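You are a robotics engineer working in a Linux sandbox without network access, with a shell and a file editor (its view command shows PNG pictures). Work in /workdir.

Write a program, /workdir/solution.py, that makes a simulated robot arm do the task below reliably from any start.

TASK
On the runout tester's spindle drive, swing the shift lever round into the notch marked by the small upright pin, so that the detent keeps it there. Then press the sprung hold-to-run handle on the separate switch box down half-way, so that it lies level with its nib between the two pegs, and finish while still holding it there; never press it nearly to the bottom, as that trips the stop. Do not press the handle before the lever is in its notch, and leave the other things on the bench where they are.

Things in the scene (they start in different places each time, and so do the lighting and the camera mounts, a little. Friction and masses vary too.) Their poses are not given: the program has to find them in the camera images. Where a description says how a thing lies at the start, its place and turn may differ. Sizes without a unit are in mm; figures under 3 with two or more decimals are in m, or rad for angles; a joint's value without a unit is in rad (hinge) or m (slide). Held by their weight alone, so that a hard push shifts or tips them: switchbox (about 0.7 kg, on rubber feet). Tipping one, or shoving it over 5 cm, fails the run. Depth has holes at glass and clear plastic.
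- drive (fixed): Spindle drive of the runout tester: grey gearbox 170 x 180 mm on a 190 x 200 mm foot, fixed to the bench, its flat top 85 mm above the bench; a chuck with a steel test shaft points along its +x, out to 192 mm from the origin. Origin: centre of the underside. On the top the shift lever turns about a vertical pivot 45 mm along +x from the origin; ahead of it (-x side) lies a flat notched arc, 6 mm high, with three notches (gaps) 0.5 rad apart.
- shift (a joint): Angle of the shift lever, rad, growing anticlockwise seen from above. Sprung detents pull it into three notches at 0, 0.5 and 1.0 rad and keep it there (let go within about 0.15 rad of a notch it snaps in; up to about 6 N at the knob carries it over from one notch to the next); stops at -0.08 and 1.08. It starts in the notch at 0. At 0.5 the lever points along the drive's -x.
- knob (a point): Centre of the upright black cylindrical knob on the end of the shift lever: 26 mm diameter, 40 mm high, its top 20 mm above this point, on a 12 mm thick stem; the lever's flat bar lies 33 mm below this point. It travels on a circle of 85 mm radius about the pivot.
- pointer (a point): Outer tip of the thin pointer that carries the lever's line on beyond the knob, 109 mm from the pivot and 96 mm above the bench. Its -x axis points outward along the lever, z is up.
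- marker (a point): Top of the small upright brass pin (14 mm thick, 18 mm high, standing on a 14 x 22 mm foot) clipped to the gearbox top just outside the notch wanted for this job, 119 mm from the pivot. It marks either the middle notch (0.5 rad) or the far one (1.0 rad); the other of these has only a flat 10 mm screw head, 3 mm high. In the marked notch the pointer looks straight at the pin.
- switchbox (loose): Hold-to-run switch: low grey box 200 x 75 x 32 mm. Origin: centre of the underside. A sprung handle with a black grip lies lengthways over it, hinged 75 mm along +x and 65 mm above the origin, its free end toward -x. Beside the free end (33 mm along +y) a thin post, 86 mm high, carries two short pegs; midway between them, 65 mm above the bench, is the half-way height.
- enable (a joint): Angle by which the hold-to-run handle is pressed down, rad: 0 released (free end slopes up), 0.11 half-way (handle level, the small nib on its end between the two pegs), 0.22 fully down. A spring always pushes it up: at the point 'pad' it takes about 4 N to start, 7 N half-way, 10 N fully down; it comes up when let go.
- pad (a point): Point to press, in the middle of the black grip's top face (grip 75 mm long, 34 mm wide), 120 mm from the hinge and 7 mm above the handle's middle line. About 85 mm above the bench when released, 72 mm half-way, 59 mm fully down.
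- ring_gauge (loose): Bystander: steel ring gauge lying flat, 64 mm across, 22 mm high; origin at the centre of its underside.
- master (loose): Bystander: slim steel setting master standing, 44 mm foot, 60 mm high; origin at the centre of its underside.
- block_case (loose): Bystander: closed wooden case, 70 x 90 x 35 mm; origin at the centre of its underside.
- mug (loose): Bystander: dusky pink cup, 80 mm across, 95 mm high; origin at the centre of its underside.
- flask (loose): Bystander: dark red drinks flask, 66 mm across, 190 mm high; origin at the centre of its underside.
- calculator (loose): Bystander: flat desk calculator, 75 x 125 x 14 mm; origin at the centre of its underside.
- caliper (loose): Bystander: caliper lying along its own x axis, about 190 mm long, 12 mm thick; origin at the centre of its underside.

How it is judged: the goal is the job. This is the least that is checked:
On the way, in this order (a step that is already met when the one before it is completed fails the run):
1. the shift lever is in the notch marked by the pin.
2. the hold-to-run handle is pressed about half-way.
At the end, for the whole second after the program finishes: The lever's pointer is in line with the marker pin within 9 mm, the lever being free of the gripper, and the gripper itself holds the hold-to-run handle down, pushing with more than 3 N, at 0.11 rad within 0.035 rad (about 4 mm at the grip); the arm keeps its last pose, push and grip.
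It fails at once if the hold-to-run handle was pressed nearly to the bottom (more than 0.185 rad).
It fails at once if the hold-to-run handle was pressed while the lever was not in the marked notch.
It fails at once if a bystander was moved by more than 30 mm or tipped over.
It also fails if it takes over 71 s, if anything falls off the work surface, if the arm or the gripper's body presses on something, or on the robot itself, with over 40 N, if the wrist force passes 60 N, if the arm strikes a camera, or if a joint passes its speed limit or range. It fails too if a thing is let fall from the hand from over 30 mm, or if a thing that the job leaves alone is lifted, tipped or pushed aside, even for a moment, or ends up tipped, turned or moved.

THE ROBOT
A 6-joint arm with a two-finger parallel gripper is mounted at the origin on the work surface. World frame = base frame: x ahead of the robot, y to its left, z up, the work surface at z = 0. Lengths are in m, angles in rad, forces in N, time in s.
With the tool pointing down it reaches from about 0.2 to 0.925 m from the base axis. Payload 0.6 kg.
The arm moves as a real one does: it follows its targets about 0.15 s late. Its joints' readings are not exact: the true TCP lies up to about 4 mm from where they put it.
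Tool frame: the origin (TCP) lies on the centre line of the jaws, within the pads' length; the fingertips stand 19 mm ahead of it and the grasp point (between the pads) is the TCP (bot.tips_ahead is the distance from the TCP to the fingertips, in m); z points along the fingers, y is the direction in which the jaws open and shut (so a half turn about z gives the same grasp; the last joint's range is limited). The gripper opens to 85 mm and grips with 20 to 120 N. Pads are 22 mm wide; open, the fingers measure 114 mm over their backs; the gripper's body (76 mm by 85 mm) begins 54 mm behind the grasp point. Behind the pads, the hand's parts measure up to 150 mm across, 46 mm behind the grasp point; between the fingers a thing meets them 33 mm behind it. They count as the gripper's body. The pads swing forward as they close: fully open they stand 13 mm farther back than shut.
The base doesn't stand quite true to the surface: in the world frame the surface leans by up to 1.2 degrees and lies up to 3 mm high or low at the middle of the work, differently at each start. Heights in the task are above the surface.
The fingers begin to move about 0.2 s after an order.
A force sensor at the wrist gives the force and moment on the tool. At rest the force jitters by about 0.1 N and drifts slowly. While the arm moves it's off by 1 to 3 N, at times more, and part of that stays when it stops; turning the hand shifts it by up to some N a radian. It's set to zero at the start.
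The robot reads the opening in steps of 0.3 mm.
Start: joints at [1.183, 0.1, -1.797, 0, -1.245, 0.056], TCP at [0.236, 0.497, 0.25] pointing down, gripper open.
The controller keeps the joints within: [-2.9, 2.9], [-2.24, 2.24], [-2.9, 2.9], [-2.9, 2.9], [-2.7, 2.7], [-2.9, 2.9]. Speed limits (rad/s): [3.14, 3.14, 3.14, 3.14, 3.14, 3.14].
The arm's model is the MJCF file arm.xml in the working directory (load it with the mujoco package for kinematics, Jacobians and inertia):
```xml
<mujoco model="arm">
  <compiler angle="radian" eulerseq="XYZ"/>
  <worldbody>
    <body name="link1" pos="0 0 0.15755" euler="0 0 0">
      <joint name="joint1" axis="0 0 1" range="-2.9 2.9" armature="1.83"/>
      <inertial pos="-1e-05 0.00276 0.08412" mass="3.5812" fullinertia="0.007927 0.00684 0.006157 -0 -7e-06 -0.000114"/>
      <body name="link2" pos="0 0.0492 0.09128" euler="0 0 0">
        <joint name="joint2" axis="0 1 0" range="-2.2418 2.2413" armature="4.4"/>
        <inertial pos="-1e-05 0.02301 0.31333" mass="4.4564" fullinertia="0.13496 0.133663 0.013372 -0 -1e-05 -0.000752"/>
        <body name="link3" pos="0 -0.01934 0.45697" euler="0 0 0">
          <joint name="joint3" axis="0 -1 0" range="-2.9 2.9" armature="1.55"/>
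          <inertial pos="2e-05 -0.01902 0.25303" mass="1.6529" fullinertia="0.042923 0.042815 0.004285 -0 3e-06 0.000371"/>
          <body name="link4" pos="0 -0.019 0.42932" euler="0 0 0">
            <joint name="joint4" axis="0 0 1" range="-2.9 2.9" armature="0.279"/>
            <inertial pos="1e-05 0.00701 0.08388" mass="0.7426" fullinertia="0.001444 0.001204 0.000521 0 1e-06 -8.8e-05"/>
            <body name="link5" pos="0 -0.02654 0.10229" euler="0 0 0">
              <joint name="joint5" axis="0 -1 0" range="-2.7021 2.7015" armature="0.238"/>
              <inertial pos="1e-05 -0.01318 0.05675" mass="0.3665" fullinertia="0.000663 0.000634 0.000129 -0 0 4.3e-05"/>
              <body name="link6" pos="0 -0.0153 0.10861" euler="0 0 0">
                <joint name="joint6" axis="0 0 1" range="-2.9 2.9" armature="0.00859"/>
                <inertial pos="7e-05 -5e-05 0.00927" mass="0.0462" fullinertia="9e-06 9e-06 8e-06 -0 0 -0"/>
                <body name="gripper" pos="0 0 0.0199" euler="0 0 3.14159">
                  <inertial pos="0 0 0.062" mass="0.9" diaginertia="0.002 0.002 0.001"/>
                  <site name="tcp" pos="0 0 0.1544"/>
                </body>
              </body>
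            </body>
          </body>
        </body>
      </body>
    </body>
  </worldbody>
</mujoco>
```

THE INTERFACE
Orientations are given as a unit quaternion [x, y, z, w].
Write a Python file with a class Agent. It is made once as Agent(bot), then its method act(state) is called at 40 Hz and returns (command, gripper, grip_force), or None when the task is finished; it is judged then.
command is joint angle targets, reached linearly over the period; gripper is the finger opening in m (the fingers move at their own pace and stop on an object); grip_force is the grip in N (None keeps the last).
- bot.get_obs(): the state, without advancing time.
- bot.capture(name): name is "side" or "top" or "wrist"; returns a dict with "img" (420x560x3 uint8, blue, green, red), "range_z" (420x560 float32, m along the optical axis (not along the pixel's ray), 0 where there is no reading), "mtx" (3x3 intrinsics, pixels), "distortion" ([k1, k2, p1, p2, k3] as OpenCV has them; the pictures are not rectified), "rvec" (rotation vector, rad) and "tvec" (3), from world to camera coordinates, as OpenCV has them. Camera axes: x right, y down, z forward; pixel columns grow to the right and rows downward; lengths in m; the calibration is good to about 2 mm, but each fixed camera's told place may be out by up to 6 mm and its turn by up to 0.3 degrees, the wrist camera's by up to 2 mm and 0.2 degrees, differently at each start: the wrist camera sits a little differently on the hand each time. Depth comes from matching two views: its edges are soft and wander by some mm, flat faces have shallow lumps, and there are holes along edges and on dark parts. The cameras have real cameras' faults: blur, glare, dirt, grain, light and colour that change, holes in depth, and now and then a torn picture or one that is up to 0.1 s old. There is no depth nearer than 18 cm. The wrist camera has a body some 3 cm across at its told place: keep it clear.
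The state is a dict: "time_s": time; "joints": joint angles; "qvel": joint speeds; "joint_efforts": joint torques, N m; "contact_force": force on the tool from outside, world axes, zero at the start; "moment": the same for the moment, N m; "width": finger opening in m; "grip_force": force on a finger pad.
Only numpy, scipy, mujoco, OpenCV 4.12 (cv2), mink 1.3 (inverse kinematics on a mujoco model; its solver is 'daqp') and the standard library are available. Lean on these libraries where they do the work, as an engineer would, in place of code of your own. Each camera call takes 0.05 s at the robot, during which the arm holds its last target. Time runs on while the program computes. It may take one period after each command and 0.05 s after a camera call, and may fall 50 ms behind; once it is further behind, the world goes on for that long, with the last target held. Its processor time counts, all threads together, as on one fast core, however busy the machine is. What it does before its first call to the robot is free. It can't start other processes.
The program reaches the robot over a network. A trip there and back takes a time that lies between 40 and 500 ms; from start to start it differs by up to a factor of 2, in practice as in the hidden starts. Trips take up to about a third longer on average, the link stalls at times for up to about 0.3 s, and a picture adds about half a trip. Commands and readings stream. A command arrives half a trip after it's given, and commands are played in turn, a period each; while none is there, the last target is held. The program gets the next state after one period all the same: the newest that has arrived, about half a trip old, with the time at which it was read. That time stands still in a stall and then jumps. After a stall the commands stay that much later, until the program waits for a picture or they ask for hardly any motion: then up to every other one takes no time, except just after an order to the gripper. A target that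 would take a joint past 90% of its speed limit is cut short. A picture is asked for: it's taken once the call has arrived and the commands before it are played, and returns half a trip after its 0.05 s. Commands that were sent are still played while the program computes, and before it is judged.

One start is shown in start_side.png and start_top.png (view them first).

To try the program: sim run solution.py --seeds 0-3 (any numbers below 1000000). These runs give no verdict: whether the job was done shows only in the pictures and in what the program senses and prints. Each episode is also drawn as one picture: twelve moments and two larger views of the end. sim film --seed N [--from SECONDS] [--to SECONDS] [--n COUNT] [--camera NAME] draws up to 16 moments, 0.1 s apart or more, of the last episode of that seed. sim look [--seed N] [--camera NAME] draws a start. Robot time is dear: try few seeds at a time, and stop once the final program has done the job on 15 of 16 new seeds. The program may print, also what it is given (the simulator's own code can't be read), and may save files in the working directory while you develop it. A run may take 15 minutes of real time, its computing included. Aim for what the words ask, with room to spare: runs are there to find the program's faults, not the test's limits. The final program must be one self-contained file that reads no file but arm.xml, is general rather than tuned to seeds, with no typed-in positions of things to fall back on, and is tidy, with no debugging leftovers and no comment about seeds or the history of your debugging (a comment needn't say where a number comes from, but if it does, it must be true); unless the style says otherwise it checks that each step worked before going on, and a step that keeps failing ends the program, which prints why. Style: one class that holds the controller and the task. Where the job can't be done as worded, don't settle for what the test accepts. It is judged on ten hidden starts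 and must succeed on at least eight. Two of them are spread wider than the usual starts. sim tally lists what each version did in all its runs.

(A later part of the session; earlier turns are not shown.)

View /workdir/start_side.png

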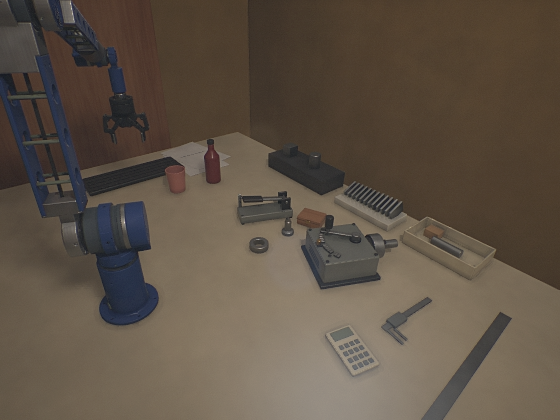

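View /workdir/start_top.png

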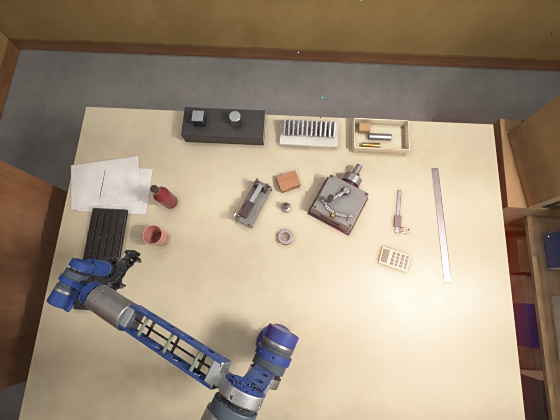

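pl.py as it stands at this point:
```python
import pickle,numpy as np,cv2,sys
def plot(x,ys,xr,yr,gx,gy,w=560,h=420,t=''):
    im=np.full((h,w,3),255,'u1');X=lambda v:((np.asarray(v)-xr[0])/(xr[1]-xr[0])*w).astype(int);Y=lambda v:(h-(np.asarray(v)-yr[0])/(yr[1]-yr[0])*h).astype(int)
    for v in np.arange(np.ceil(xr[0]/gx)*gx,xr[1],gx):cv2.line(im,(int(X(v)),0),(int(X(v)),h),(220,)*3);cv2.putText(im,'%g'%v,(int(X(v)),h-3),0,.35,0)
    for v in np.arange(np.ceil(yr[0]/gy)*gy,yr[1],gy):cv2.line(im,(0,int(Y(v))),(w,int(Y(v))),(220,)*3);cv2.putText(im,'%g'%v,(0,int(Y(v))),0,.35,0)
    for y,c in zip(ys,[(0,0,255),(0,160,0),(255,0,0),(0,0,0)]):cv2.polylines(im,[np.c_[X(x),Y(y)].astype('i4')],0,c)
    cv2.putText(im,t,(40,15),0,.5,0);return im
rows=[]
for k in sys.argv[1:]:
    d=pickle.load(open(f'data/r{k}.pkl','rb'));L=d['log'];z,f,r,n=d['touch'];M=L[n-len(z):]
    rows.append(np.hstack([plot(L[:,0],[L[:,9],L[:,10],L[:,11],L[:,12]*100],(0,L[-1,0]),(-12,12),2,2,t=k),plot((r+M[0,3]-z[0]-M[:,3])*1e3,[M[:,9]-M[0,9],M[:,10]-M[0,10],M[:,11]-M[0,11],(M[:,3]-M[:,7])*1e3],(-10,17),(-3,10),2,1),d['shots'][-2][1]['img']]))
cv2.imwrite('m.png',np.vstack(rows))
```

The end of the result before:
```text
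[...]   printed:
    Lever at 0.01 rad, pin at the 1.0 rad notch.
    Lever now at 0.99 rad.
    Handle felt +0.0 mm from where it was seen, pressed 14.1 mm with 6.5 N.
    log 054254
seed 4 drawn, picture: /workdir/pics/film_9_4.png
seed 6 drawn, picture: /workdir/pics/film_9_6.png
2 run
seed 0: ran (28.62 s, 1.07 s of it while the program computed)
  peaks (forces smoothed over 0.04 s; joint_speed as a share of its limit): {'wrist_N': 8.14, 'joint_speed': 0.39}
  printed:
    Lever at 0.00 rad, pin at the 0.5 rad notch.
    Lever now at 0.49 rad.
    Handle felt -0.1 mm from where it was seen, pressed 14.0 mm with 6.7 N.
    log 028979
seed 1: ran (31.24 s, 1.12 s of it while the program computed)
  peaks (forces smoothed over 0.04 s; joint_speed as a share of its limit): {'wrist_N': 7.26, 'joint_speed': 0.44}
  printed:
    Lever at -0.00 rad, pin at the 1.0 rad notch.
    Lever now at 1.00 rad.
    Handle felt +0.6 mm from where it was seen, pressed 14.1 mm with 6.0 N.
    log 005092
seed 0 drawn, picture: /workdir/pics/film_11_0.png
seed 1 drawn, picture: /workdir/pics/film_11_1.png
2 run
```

```bash
cd /workdir; python pl.py 058279 054254 028979 005092
```

View /workdir/m.png

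View /workdir/pics/film_9_4.png

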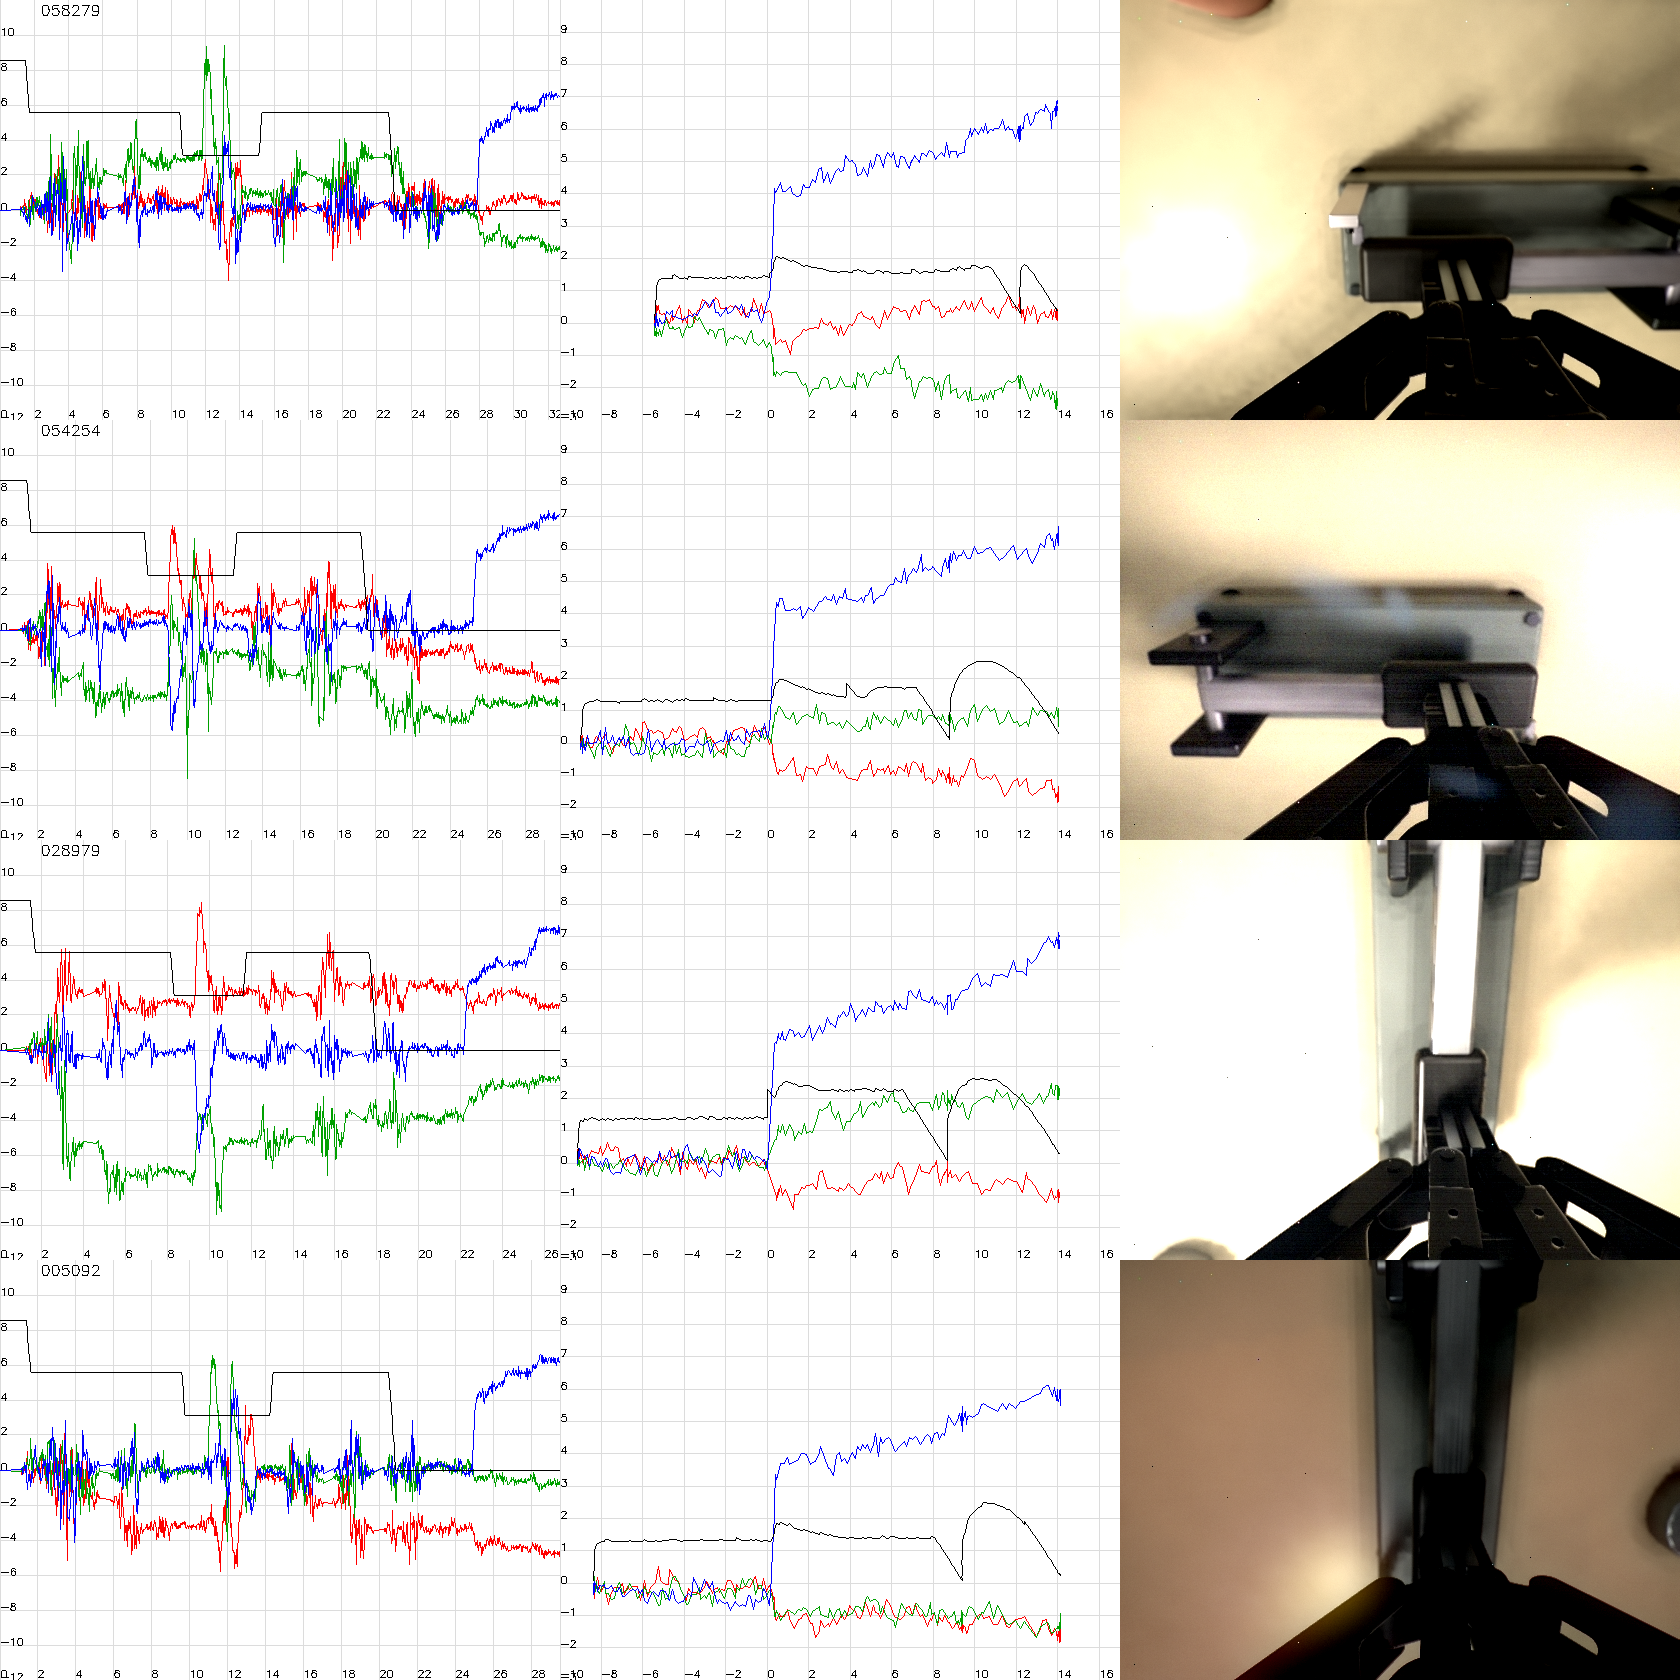

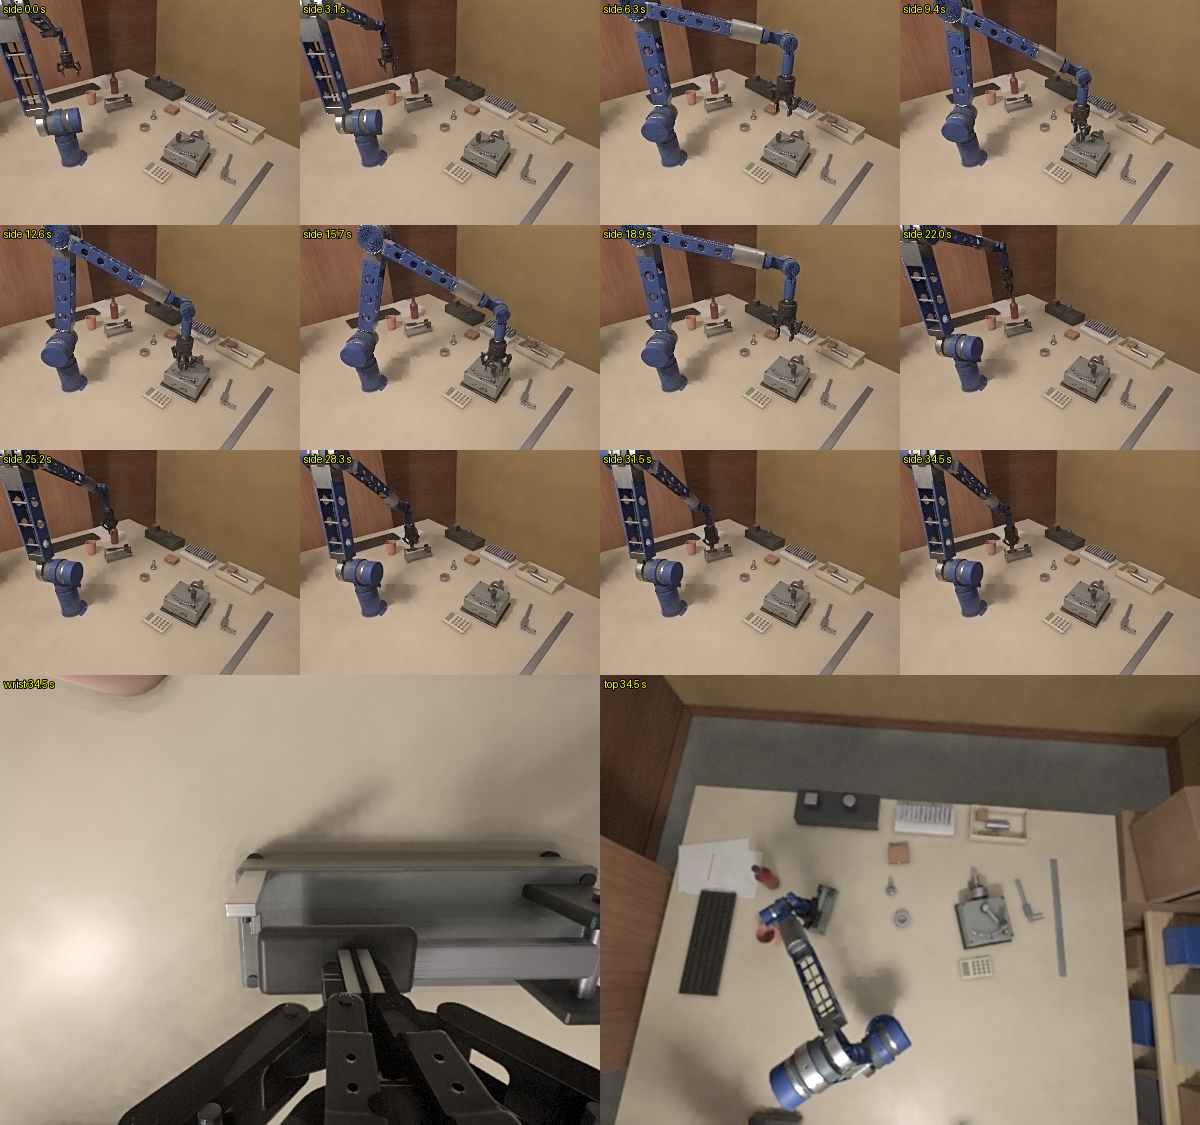

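```bash
cd /workdir; sim run solution.py --seeds 100-107
```

```text
seed 100: ran (29.22 s, 0.96 s of it while the program computed)
  peaks (forces smoothed over 0.04 s; joint_speed as a share of its limit): {'wrist_N': 8.52, 'joint_speed': 0.37}
  printed:
    Lever at 0.01 rad, pin at the 0.5 rad notch.
    Lever now at 0.50 rad.
    Handle felt +0.6 mm from where it was seen, pressed 14.1 mm with 6.3 N.
seed 101: ran (32.28 s, 1.02 s of it while the program computed)
  peaks (forces smoothed over 0.04 s; joint_speed as a share of its limit): {'wrist_N': 7.36, 'joint_speed': 0.41}
  printed:
    Lever at 0.01 rad, pin at the 1.0 rad notch.
    Lever now at 1.00 rad.
    Handle felt +0.3 mm from where it was seen, pressed 14.0 mm with 6.8 N.
seed 102: ran (29.81 s, 1.09 s of it while the program computed)
  peaks (forces smoothed over 0.04 s; joint_speed as a share of its limit): {'wrist_N': 7.83, 'joint_speed': 0.41}
  printed:
    Lever at 0.01 rad, pin at the 1.0 rad notch.
    Lever now at 1.00 rad.
    Handle felt +1.4 mm from where it was seen, pressed 14.0 mm with 6.7 N.
seed 103: ran (30.37 s, 1.12 s of it while the program computed)
  peaks (forces smoothed over 0.04 s; joint_speed as a share of its limit): {'wrist_N': 7.17, 'joint_speed': 0.44}
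  printed:
    Lever at 0.01 rad, pin at the 1.0 rad notch.
    Lever now at 0.99 rad.
    Handle felt +1.7 mm from where it was seen, pressed 14.0 mm with 6.8 N.
seed 104: ran (27.72 s, 0.99 s of it while the program computed)
  peaks (forces smoothed over 0.04 s; joint_speed as a share of its limit): {'wrist_N': 8.18, 'joint_speed': 0.44}
  printed:
    Lever at 0.00 rad, pin at the 0.5 rad notch.
    Lever now at 0.50 rad.
    Handle felt +1.7 mm from where it was seen, pressed 14.1 mm with 6.5 N.
seed 105: ran (29.26 s, 1.12 s of it while the program computed)
  peaks (forces smoothed over 0.04 s; joint_speed as a share of its limit): {'wrist_N': 8.86, 'joint_speed': 0.41}
  printed:
    Lever at 0.01 rad, pin at the 1.0 rad notch.
    Lever now at 1.00 rad.
    Handle felt +1.6 mm from where it was seen, pressed 14.0 mm with 6.5 N.
seed 106: ran (31.66 s, 0.95 s of it while the program computed)
  peaks (forces smoothed over 0.04 s; joint_speed as a share of its limit): {'wrist_N': 7.43, 'joint_speed': 0.42}
  printed:
    Lever at 0.01 rad, pin at the 1.0 rad notch.
    Lever now at 0.99 rad.
    Handle felt +1.3 mm from where it was seen, pressed 13.9 mm with 7.0 N.
seed 107: ran (28.47 s, 1.11 s of it while the program computed)
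  peaks (forces smoothed over 0.04 s; joint_speed as a share of its limit): {'wrist_N': 8.03, 'joint_speed': 0.38}
  printed:
    Lever at 0.00 rad, pin at the 0.5 rad notch.
    Lever now at 0.50 rad.
    Handle felt +0.4 mm from where it was seen, pressed 14.1 mm with 6.1 N.
seed 100 drawn, picture: /workdir/pics/film_19_100.png
seed 101 drawn, picture: /workdir/pics/film_19_101.png
seed 102 drawn, picture: /workdir/pics/film_19_102.png
seed 103 drawn, picture: /workdir/pics/film_19_103.png
seed 104 drawn, picture: /workdir/pics/film_19_104.png
seed 105 drawn, picture: /workdir/pics/film_19_105.png
seed 106 drawn, picture: /workdir/pics/film_19_106.png
seed 107 drawn, picture: /workdir/pics/film_19_107.png
8 run
```

```bash
cd /workdir; cat > ends.py <<'E'
import cv2,glob,sys,numpy as np
r=[]
for s in sys.argv[1:]:
    i=cv2.imread(sorted(glob.glob(f'pics/film_*_{s}.png'))[-1]);w=cv2.resize(i[675:,:600],(400,300));t=cv2.resize(i[765:965,700:1100],(600,300),interpolation=cv2.INTER_CUBIC)
    cv2.putText(t,s,(5,290),0,.8,(0,0,255),2);r.append(np.hstack([w,t]))
cv2.imwrite('m.png',np.vstack([np.hstack(r[k:k+2]) for k in range(0,len(r),2)]))
E
python ends.py 100 101 102 103 104 105 106 107
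```

View /workdir/m.png

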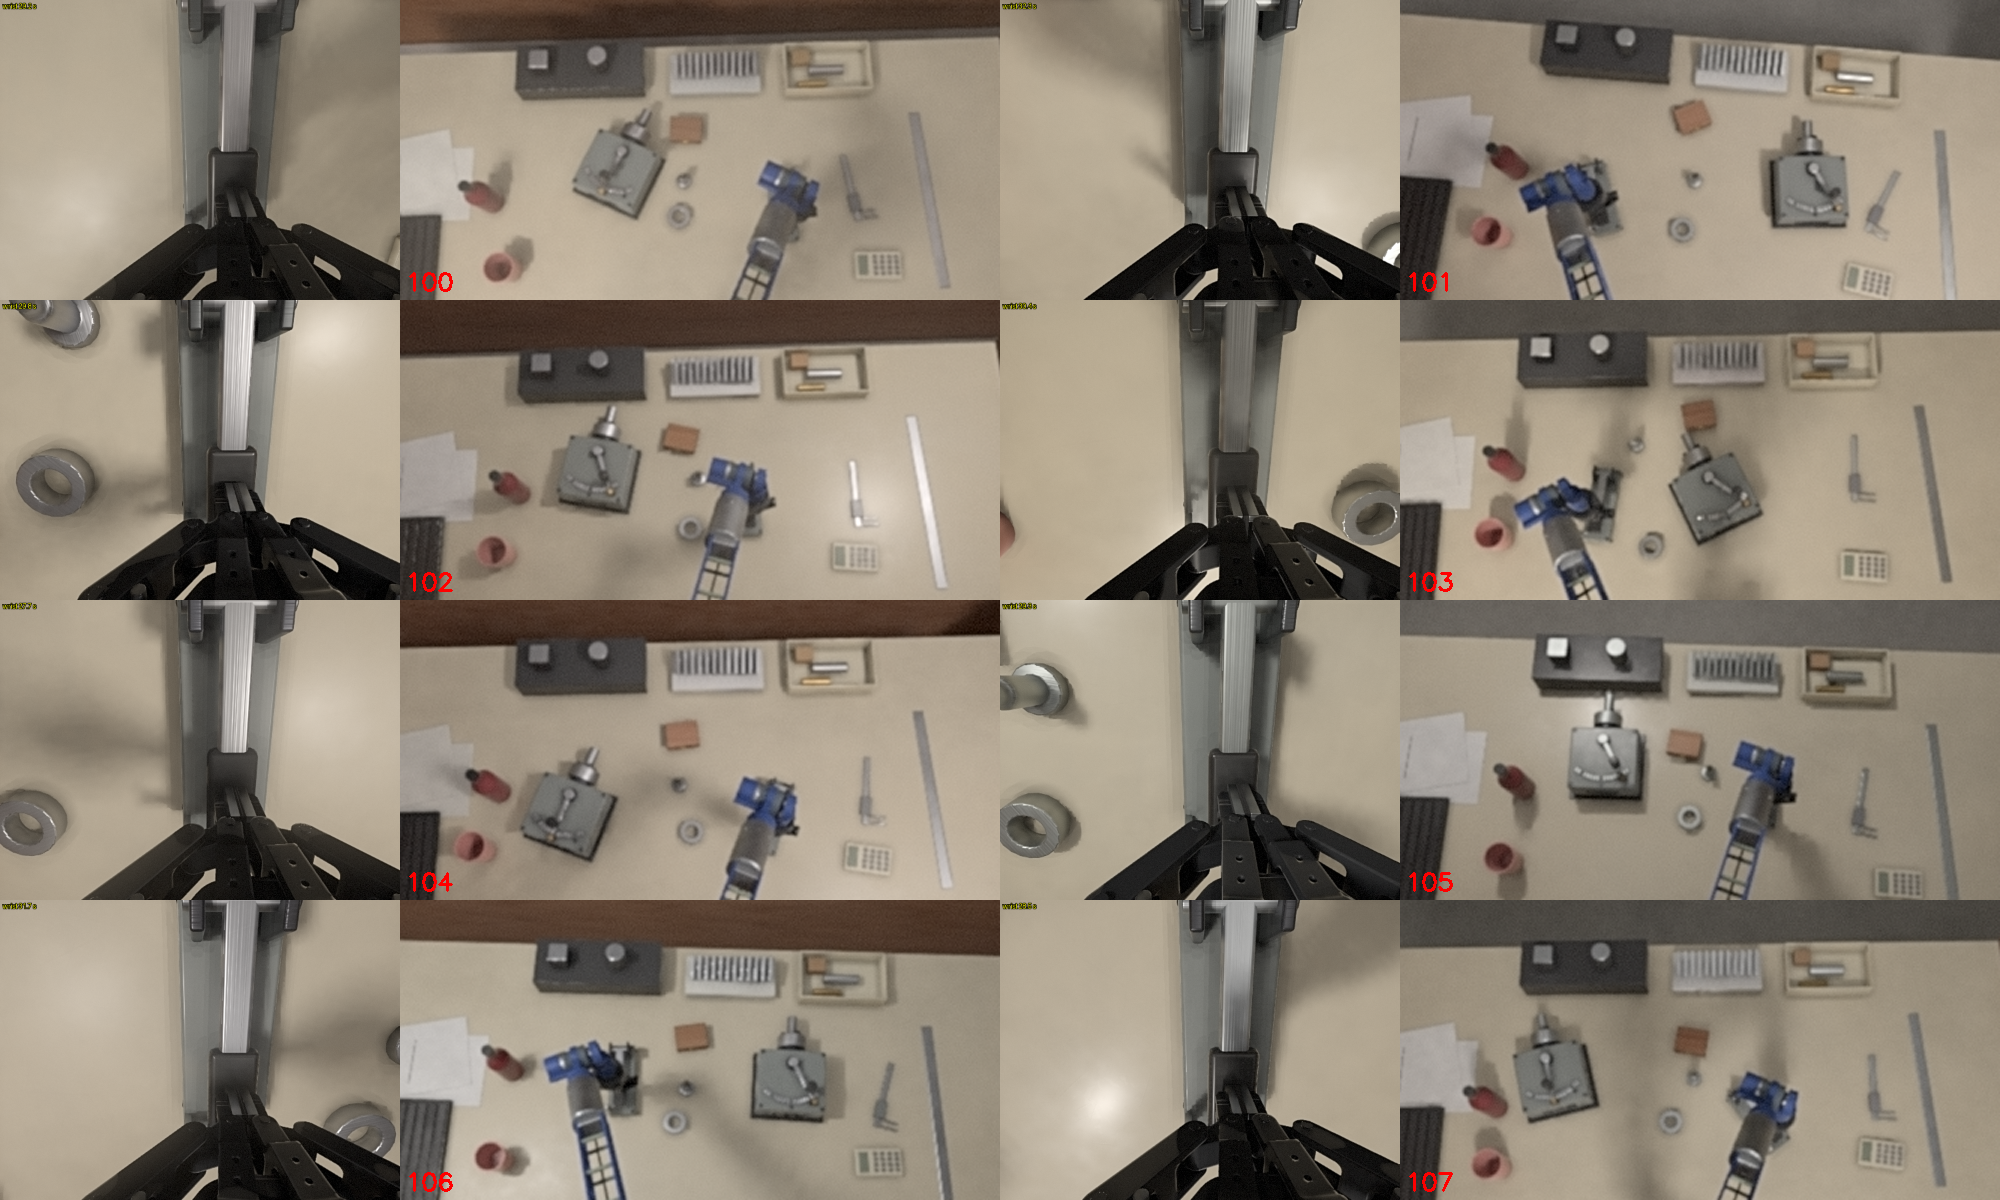

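```bash
cd /workdir; sed -i 's/^        if coverage < 0.5.*/        self.q=(coverage,np.mean(error[body]<0.008))\n&/' soldbg.py; cat > off3.py <<'E'
import pickle,glob,numpy as np,soldbg as S
np.set_printoptions(precision=3,suppress=True,linewidth=200)
class B:
    def capture(s,n):return s.it.pop(0)[1]
rng=np.random.default_rng(0)
for f in sorted(glob.glob('data/r*.pkl')):
    b=B();b.it=pickle.load(open(f,'rb'))['shots'];a=S.Agent(b);g=a.survey()
    for n in('drive','drive','switch box'):
        P=np.vstack([a.cloud('wrist') for _ in range(2)]);F=a.locate(n,P,g[n][0]);q=a.q;e=[]
        for k in range(4):
            G=a.locate(n,P,g[n][0]+rng.choice([-1,1],3)*[.012,.012,.12]+[0,0,np.pi*(k%2)]);e.append(np.nan if G is None else 1e3*np.linalg.norm(a.to_world(G,[-.045,0,.1])-a.to_world(F,[-.045,0,.1])))
        L=a.to_local(F,P);pin=[(lambda m:(int(m.sum()),round(float(np.percentile(L[m,2],75))*1e3-85,1) if m.any() else 0))(np.linalg.norm(L[:,:2]-a.on_circle(.119,t),axis=1)<.007) for t in(.5,1)] if n=='drive' else ''
        print('  ',n,np.array(q),np.array(e),pin)
E
python off3.py
```

```text
drive 351.8216 1216.3215
switch box 190.74298 646.56885
   drive [0.935 0.921] [0.104 0.373 0.373 0.104] [(342, 17.4), (252, 2.4)]
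   drive [0.935 0.919] [0.157 0.157 0.334 0.334] [(164, 17.7), (262, 2.4)]
   switch box [0.903 0.846] [0.147 0.147 0.231 0.149] 
drive 560.6172 1109.613
switch box 168.24776 675.01984
   drive [0.938 0.924] [0.048 0.048 0.048 0.087] [(227, 2.4), (356, 17.7)]
   drive [0.935 0.919] [0.028 0.016 1.298 1.299] [(254, 2.7), (172, 19.2)]
   switch box [0.888 0.853] [0.031 0.248 0.031 0.248] 
drive 439.8306 1299.3865
switch box 138.12543 708.4799
   drive [0.935 0.918] [0.006 0.259 0.259 0.58 ] [(381, 18.1), (261, 2.3)]
   drive [0.931 0.92 ] [0.065 0.208 0.208 0.3  ] [(183, 18.4), (273, 2.8)]
   switch box [0.9   0.852] [0.007 0.006 0.002 0.386] 
drive 543.9752 1151.0405
switch box 214.11496 671.41833
   drive [0.93  0.922] [0.198 0.273 0.065 0.273] [(193, 1.7), (375, 17.5)]
   drive [0.933 0.925] [0.417 0.857 0.837 1.026] [(249, 2.3), (70, 20.0)]
   switch box [0.891 0.862] [0.037 0.054 0.037 0.065] 
drive 497.40744 1118.822
switch box 182.67406 659.70404
   drive [0.925 0.92 ] [0.027 0.15  0.042 0.008] [(257, 2.9), (346, 18.1)]
   drive [0.937 0.92 ] [0.241 0.429 0.177 0.44 ] [(257, 3.0), (150, 19.0)]
   switch box [0.903 0.852] [0.2   0.199 0.196 0.201] 
drive 417.67023 1140.5986
switch box 257.1089 668.6344
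   drive [0.929 0.919] [0.608 0.427 0.396 0.608] [(264, 2.8), (401, 18.0)]
   drive [0.936 0.918] [0.364 0.206 0.371 0.203] [(260, 2.8), (144, 19.2)]
   switch box [0.903 0.846] [0.105 0.105 0.105 0.067]
```

```bash
cd /workdir; sim run solution.py --seeds 5108-5115 | grep -v drawn; python ends.py 5108 5109 5110 5111 5112 5113 5114 5115; sim tally
```

View /workdir/m.png

```text
seed 5108: ran (30.88 s, 1.18 s of it while the program computed)
  peaks (forces smoothed over 0.04 s; joint_speed as a share of its limit): {'wrist_N': 7.64, 'joint_speed': 0.4}
  printed:
    Lever at -0.00 rad, pin at the 1.0 rad notch.
    Lever now at 1.00 rad.
    Handle felt -0.1 mm from where it was seen, pressed 13.9 mm with 7.4 N.
seed 5109: ran (29.19 s, 1.18 s of it while the program computed)
  peaks (forces smoothed over 0.04 s; joint_speed as a share of its limit): {'wrist_N': 8.82, 'joint_speed': 0.42}
  printed:
    Lever at 0.01 rad, pin at the 1.0 rad notch.
    Lever now at 1.00 rad.
    Handle felt +1.8 mm from where it was seen, pressed 14.1 mm with 6.8 N.
seed 5110: ran (28.92 s, 1.17 s of it while the program computed)
  peaks (forces smoothed over 0.04 s; joint_speed as a share of its limit): {'wrist_N': 8.39, 'joint_speed': 0.41}
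  printed:
    Lever at 0.00 rad, pin at the 0.5 rad notch.
    Lever now at 0.50 rad.
    Handle felt +1.3 mm from where it was seen, pressed 14.0 mm with 6.7 N.
seed 5111: ran (29.78 s, 1.12 s of it while the program computed)
  peaks (forces smoothed over 0.04 s; joint_speed as a share of its limit): {'wrist_N': 7.46, 'joint_speed': 0.42}
  printed:
    Lever at 0.01 rad, pin at the 1.0 rad notch.
    Lever now at 1.00 rad.
    Handle felt -0.4 mm from where it was seen, pressed 14.1 mm with 6.6 N.
seed 5112: ran (30.87 s, 1.03 s of it while the program computed)
  peaks (forces smoothed over 0.04 s; joint_speed as a share of its limit): {'wrist_N': 6.98, 'joint_speed': 0.41}
  printed:
    Lever at 0.00 rad, pin at the 1.0 rad notch.
    Lever now at 0.99 rad.
    Handle felt -0.3 mm from where it was seen, pressed 14.2 mm with 6.6 N.
seed 5113: ran (27.98 s, 0.97 s of it while the program computed)
  peaks (forces smoothed over 0.04 s; joint_speed as a share of its limit): {'wrist_N': 8.3, 'joint_speed': 0.41}
  printed:
    Lever at 0.01 rad, pin at the 0.5 rad notch.
    Lever now at 0.50 rad.
    Handle felt +1.0 mm from where it was seen, pressed 14.0 mm with 6.8 N.
seed 5114: ran (30.09 s, 0.98 s of it while the program computed)
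  peaks (forces smoothed over 0.04 s; joint_speed as a share of its limit): {'wrist_N': 7.88, 'joint_speed': 0.41}
  printed:
    Lever at -0.01 rad, pin at the 1.0 rad notch.
    Lever now at 0.99 rad.
    Handle felt +2.3 mm from where it was seen, pressed 14.0 mm with 6.3 N.
seed 5115: ran (30.09 s, 1.01 s of it while the program computed)
  peaks (forces smoothed over 0.04 s; joint_speed as a share of its limit): {'wrist_N': 8.21, 'joint_speed': 0.41}
  printed:
    Lever at 0.01 rad, pin at the 1.0 rad notch.
    Lever now at 0.99 rad.
    Handle felt +0.0 mm from where it was seen, pressed 14.0 mm with 6.7 N.
8 run
version 1, grab.py: 2 runs, on seeds 2-3; peak wrist force 0 N, highest fall 0 mm, largest shift of a thing to be left alone 0 mm
version 2, grab.py: 3 runs, on seeds 2-4; peak wrist force 1 N, highest fall 0 mm, largest shift of a thing to be left alone 0 mm
version 3, dev.py: 2 runs, on seeds 2-3; peak wrist force 11 N, highest fall 0 mm, largest shift of a thing to be left alone 0 mm
version 4, dev_side.py: 2 runs, on seeds 4,6; peak wrist force 9 N, highest fall 0 mm, largest shift of a thing to be left alone 0 mm
version 5, dev.py: 2 runs, on seeds 0-1; peak wrist force 8 N, highest fall 0 mm, largest shift of a thing to be left alone 0 mm
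version 6, solution.py as it stands: 16 runs, on seeds 100-107,5108-5115; peak wrist force 9 N, highest fall 0 mm, largest shift of a thing to be left alone 0 mm
```

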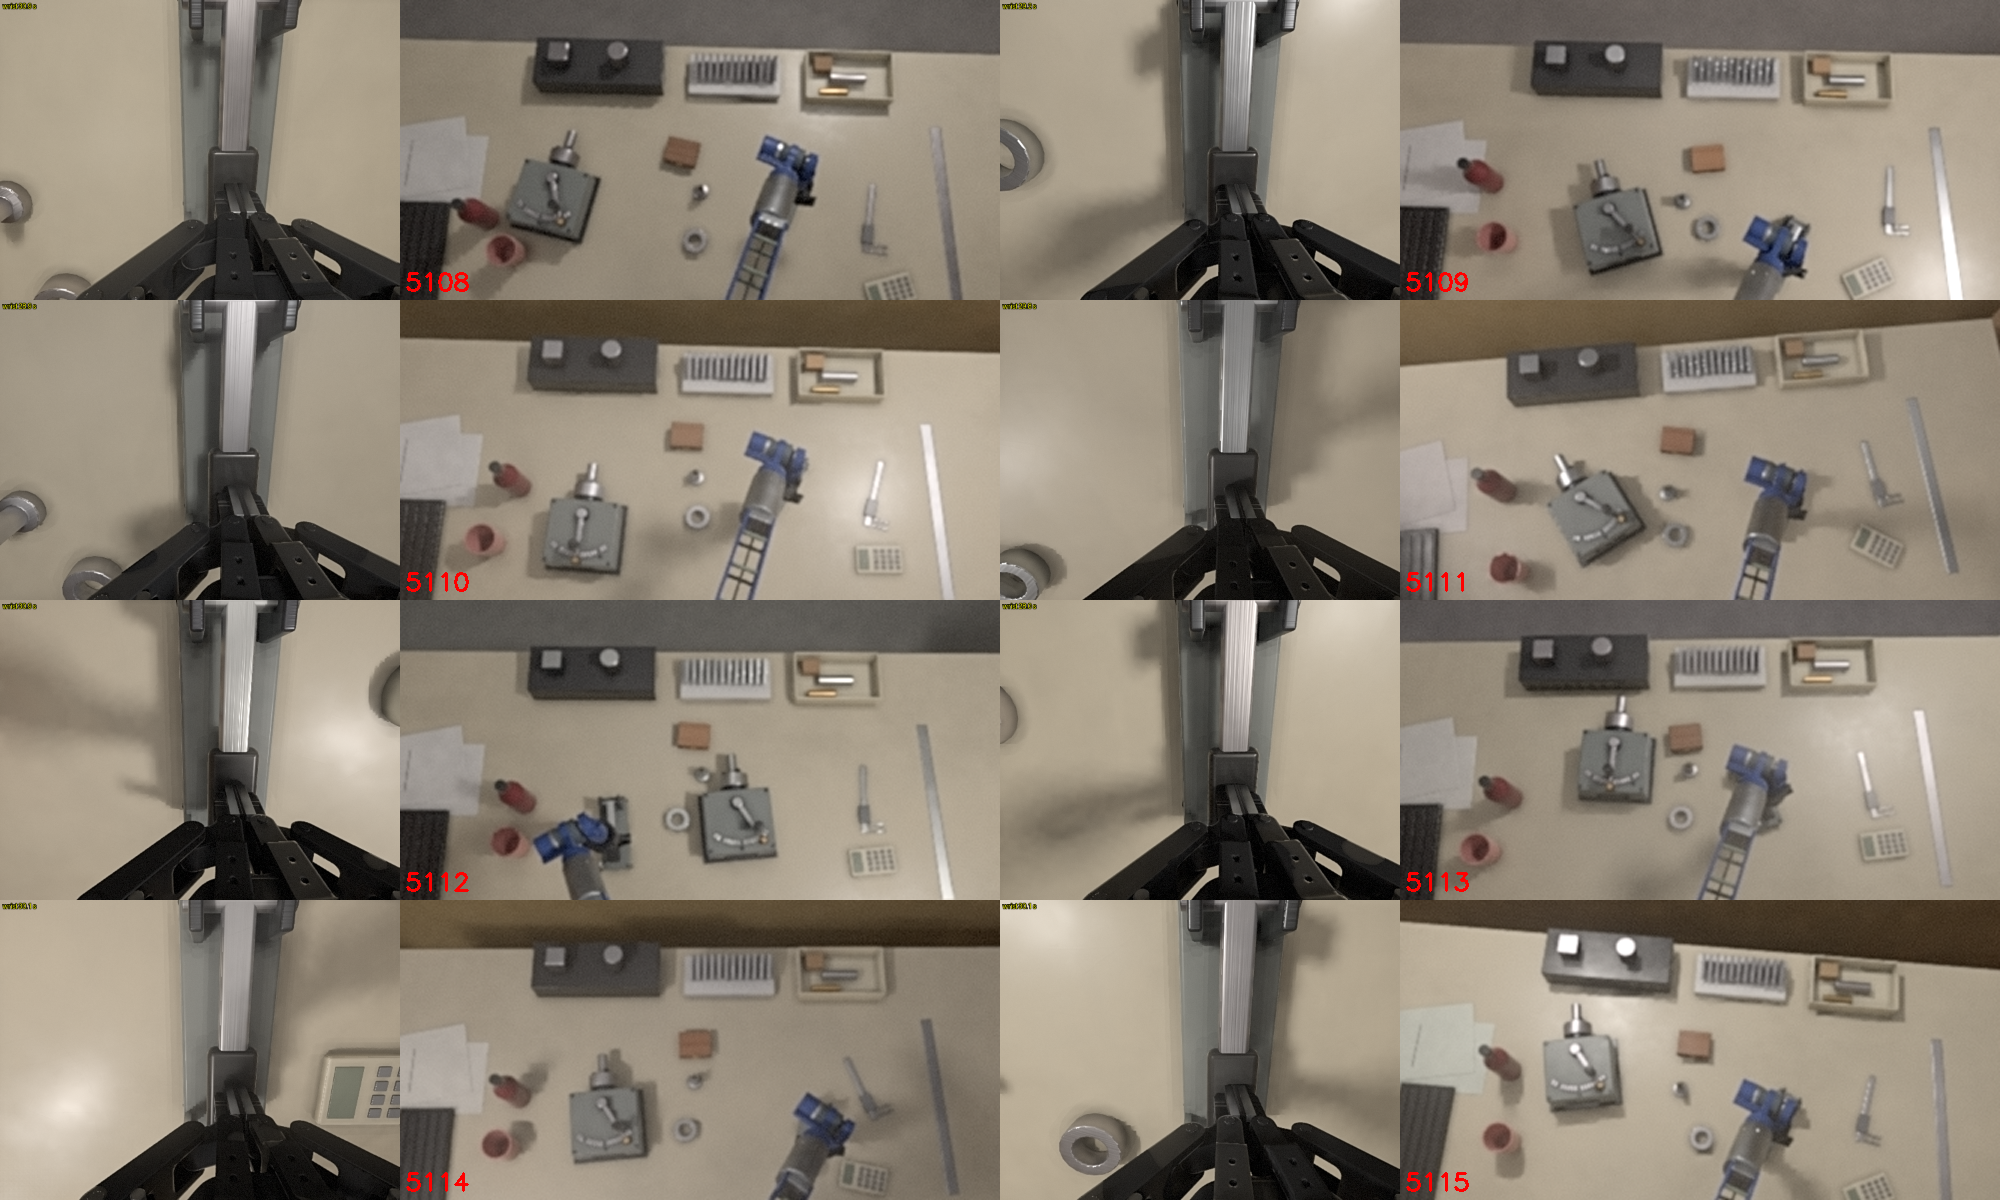

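```bash
cd /workdir; rm -rf data __pycache__ dev*.py grab.py off*.py soldbg.py v[123].py pl.py ends.py m.png m_*.png; ls; sim tally | tail -1
```

```text
arm.xml
pics
solution.py
start_side.png
start_top.png
version 6, solution.py as it stands: 16 runs, on seeds 100-107,5108-5115; peak wrist force 9 N, highest fall 0 mm, largest shift of a thing to be left alone 0 mm
```

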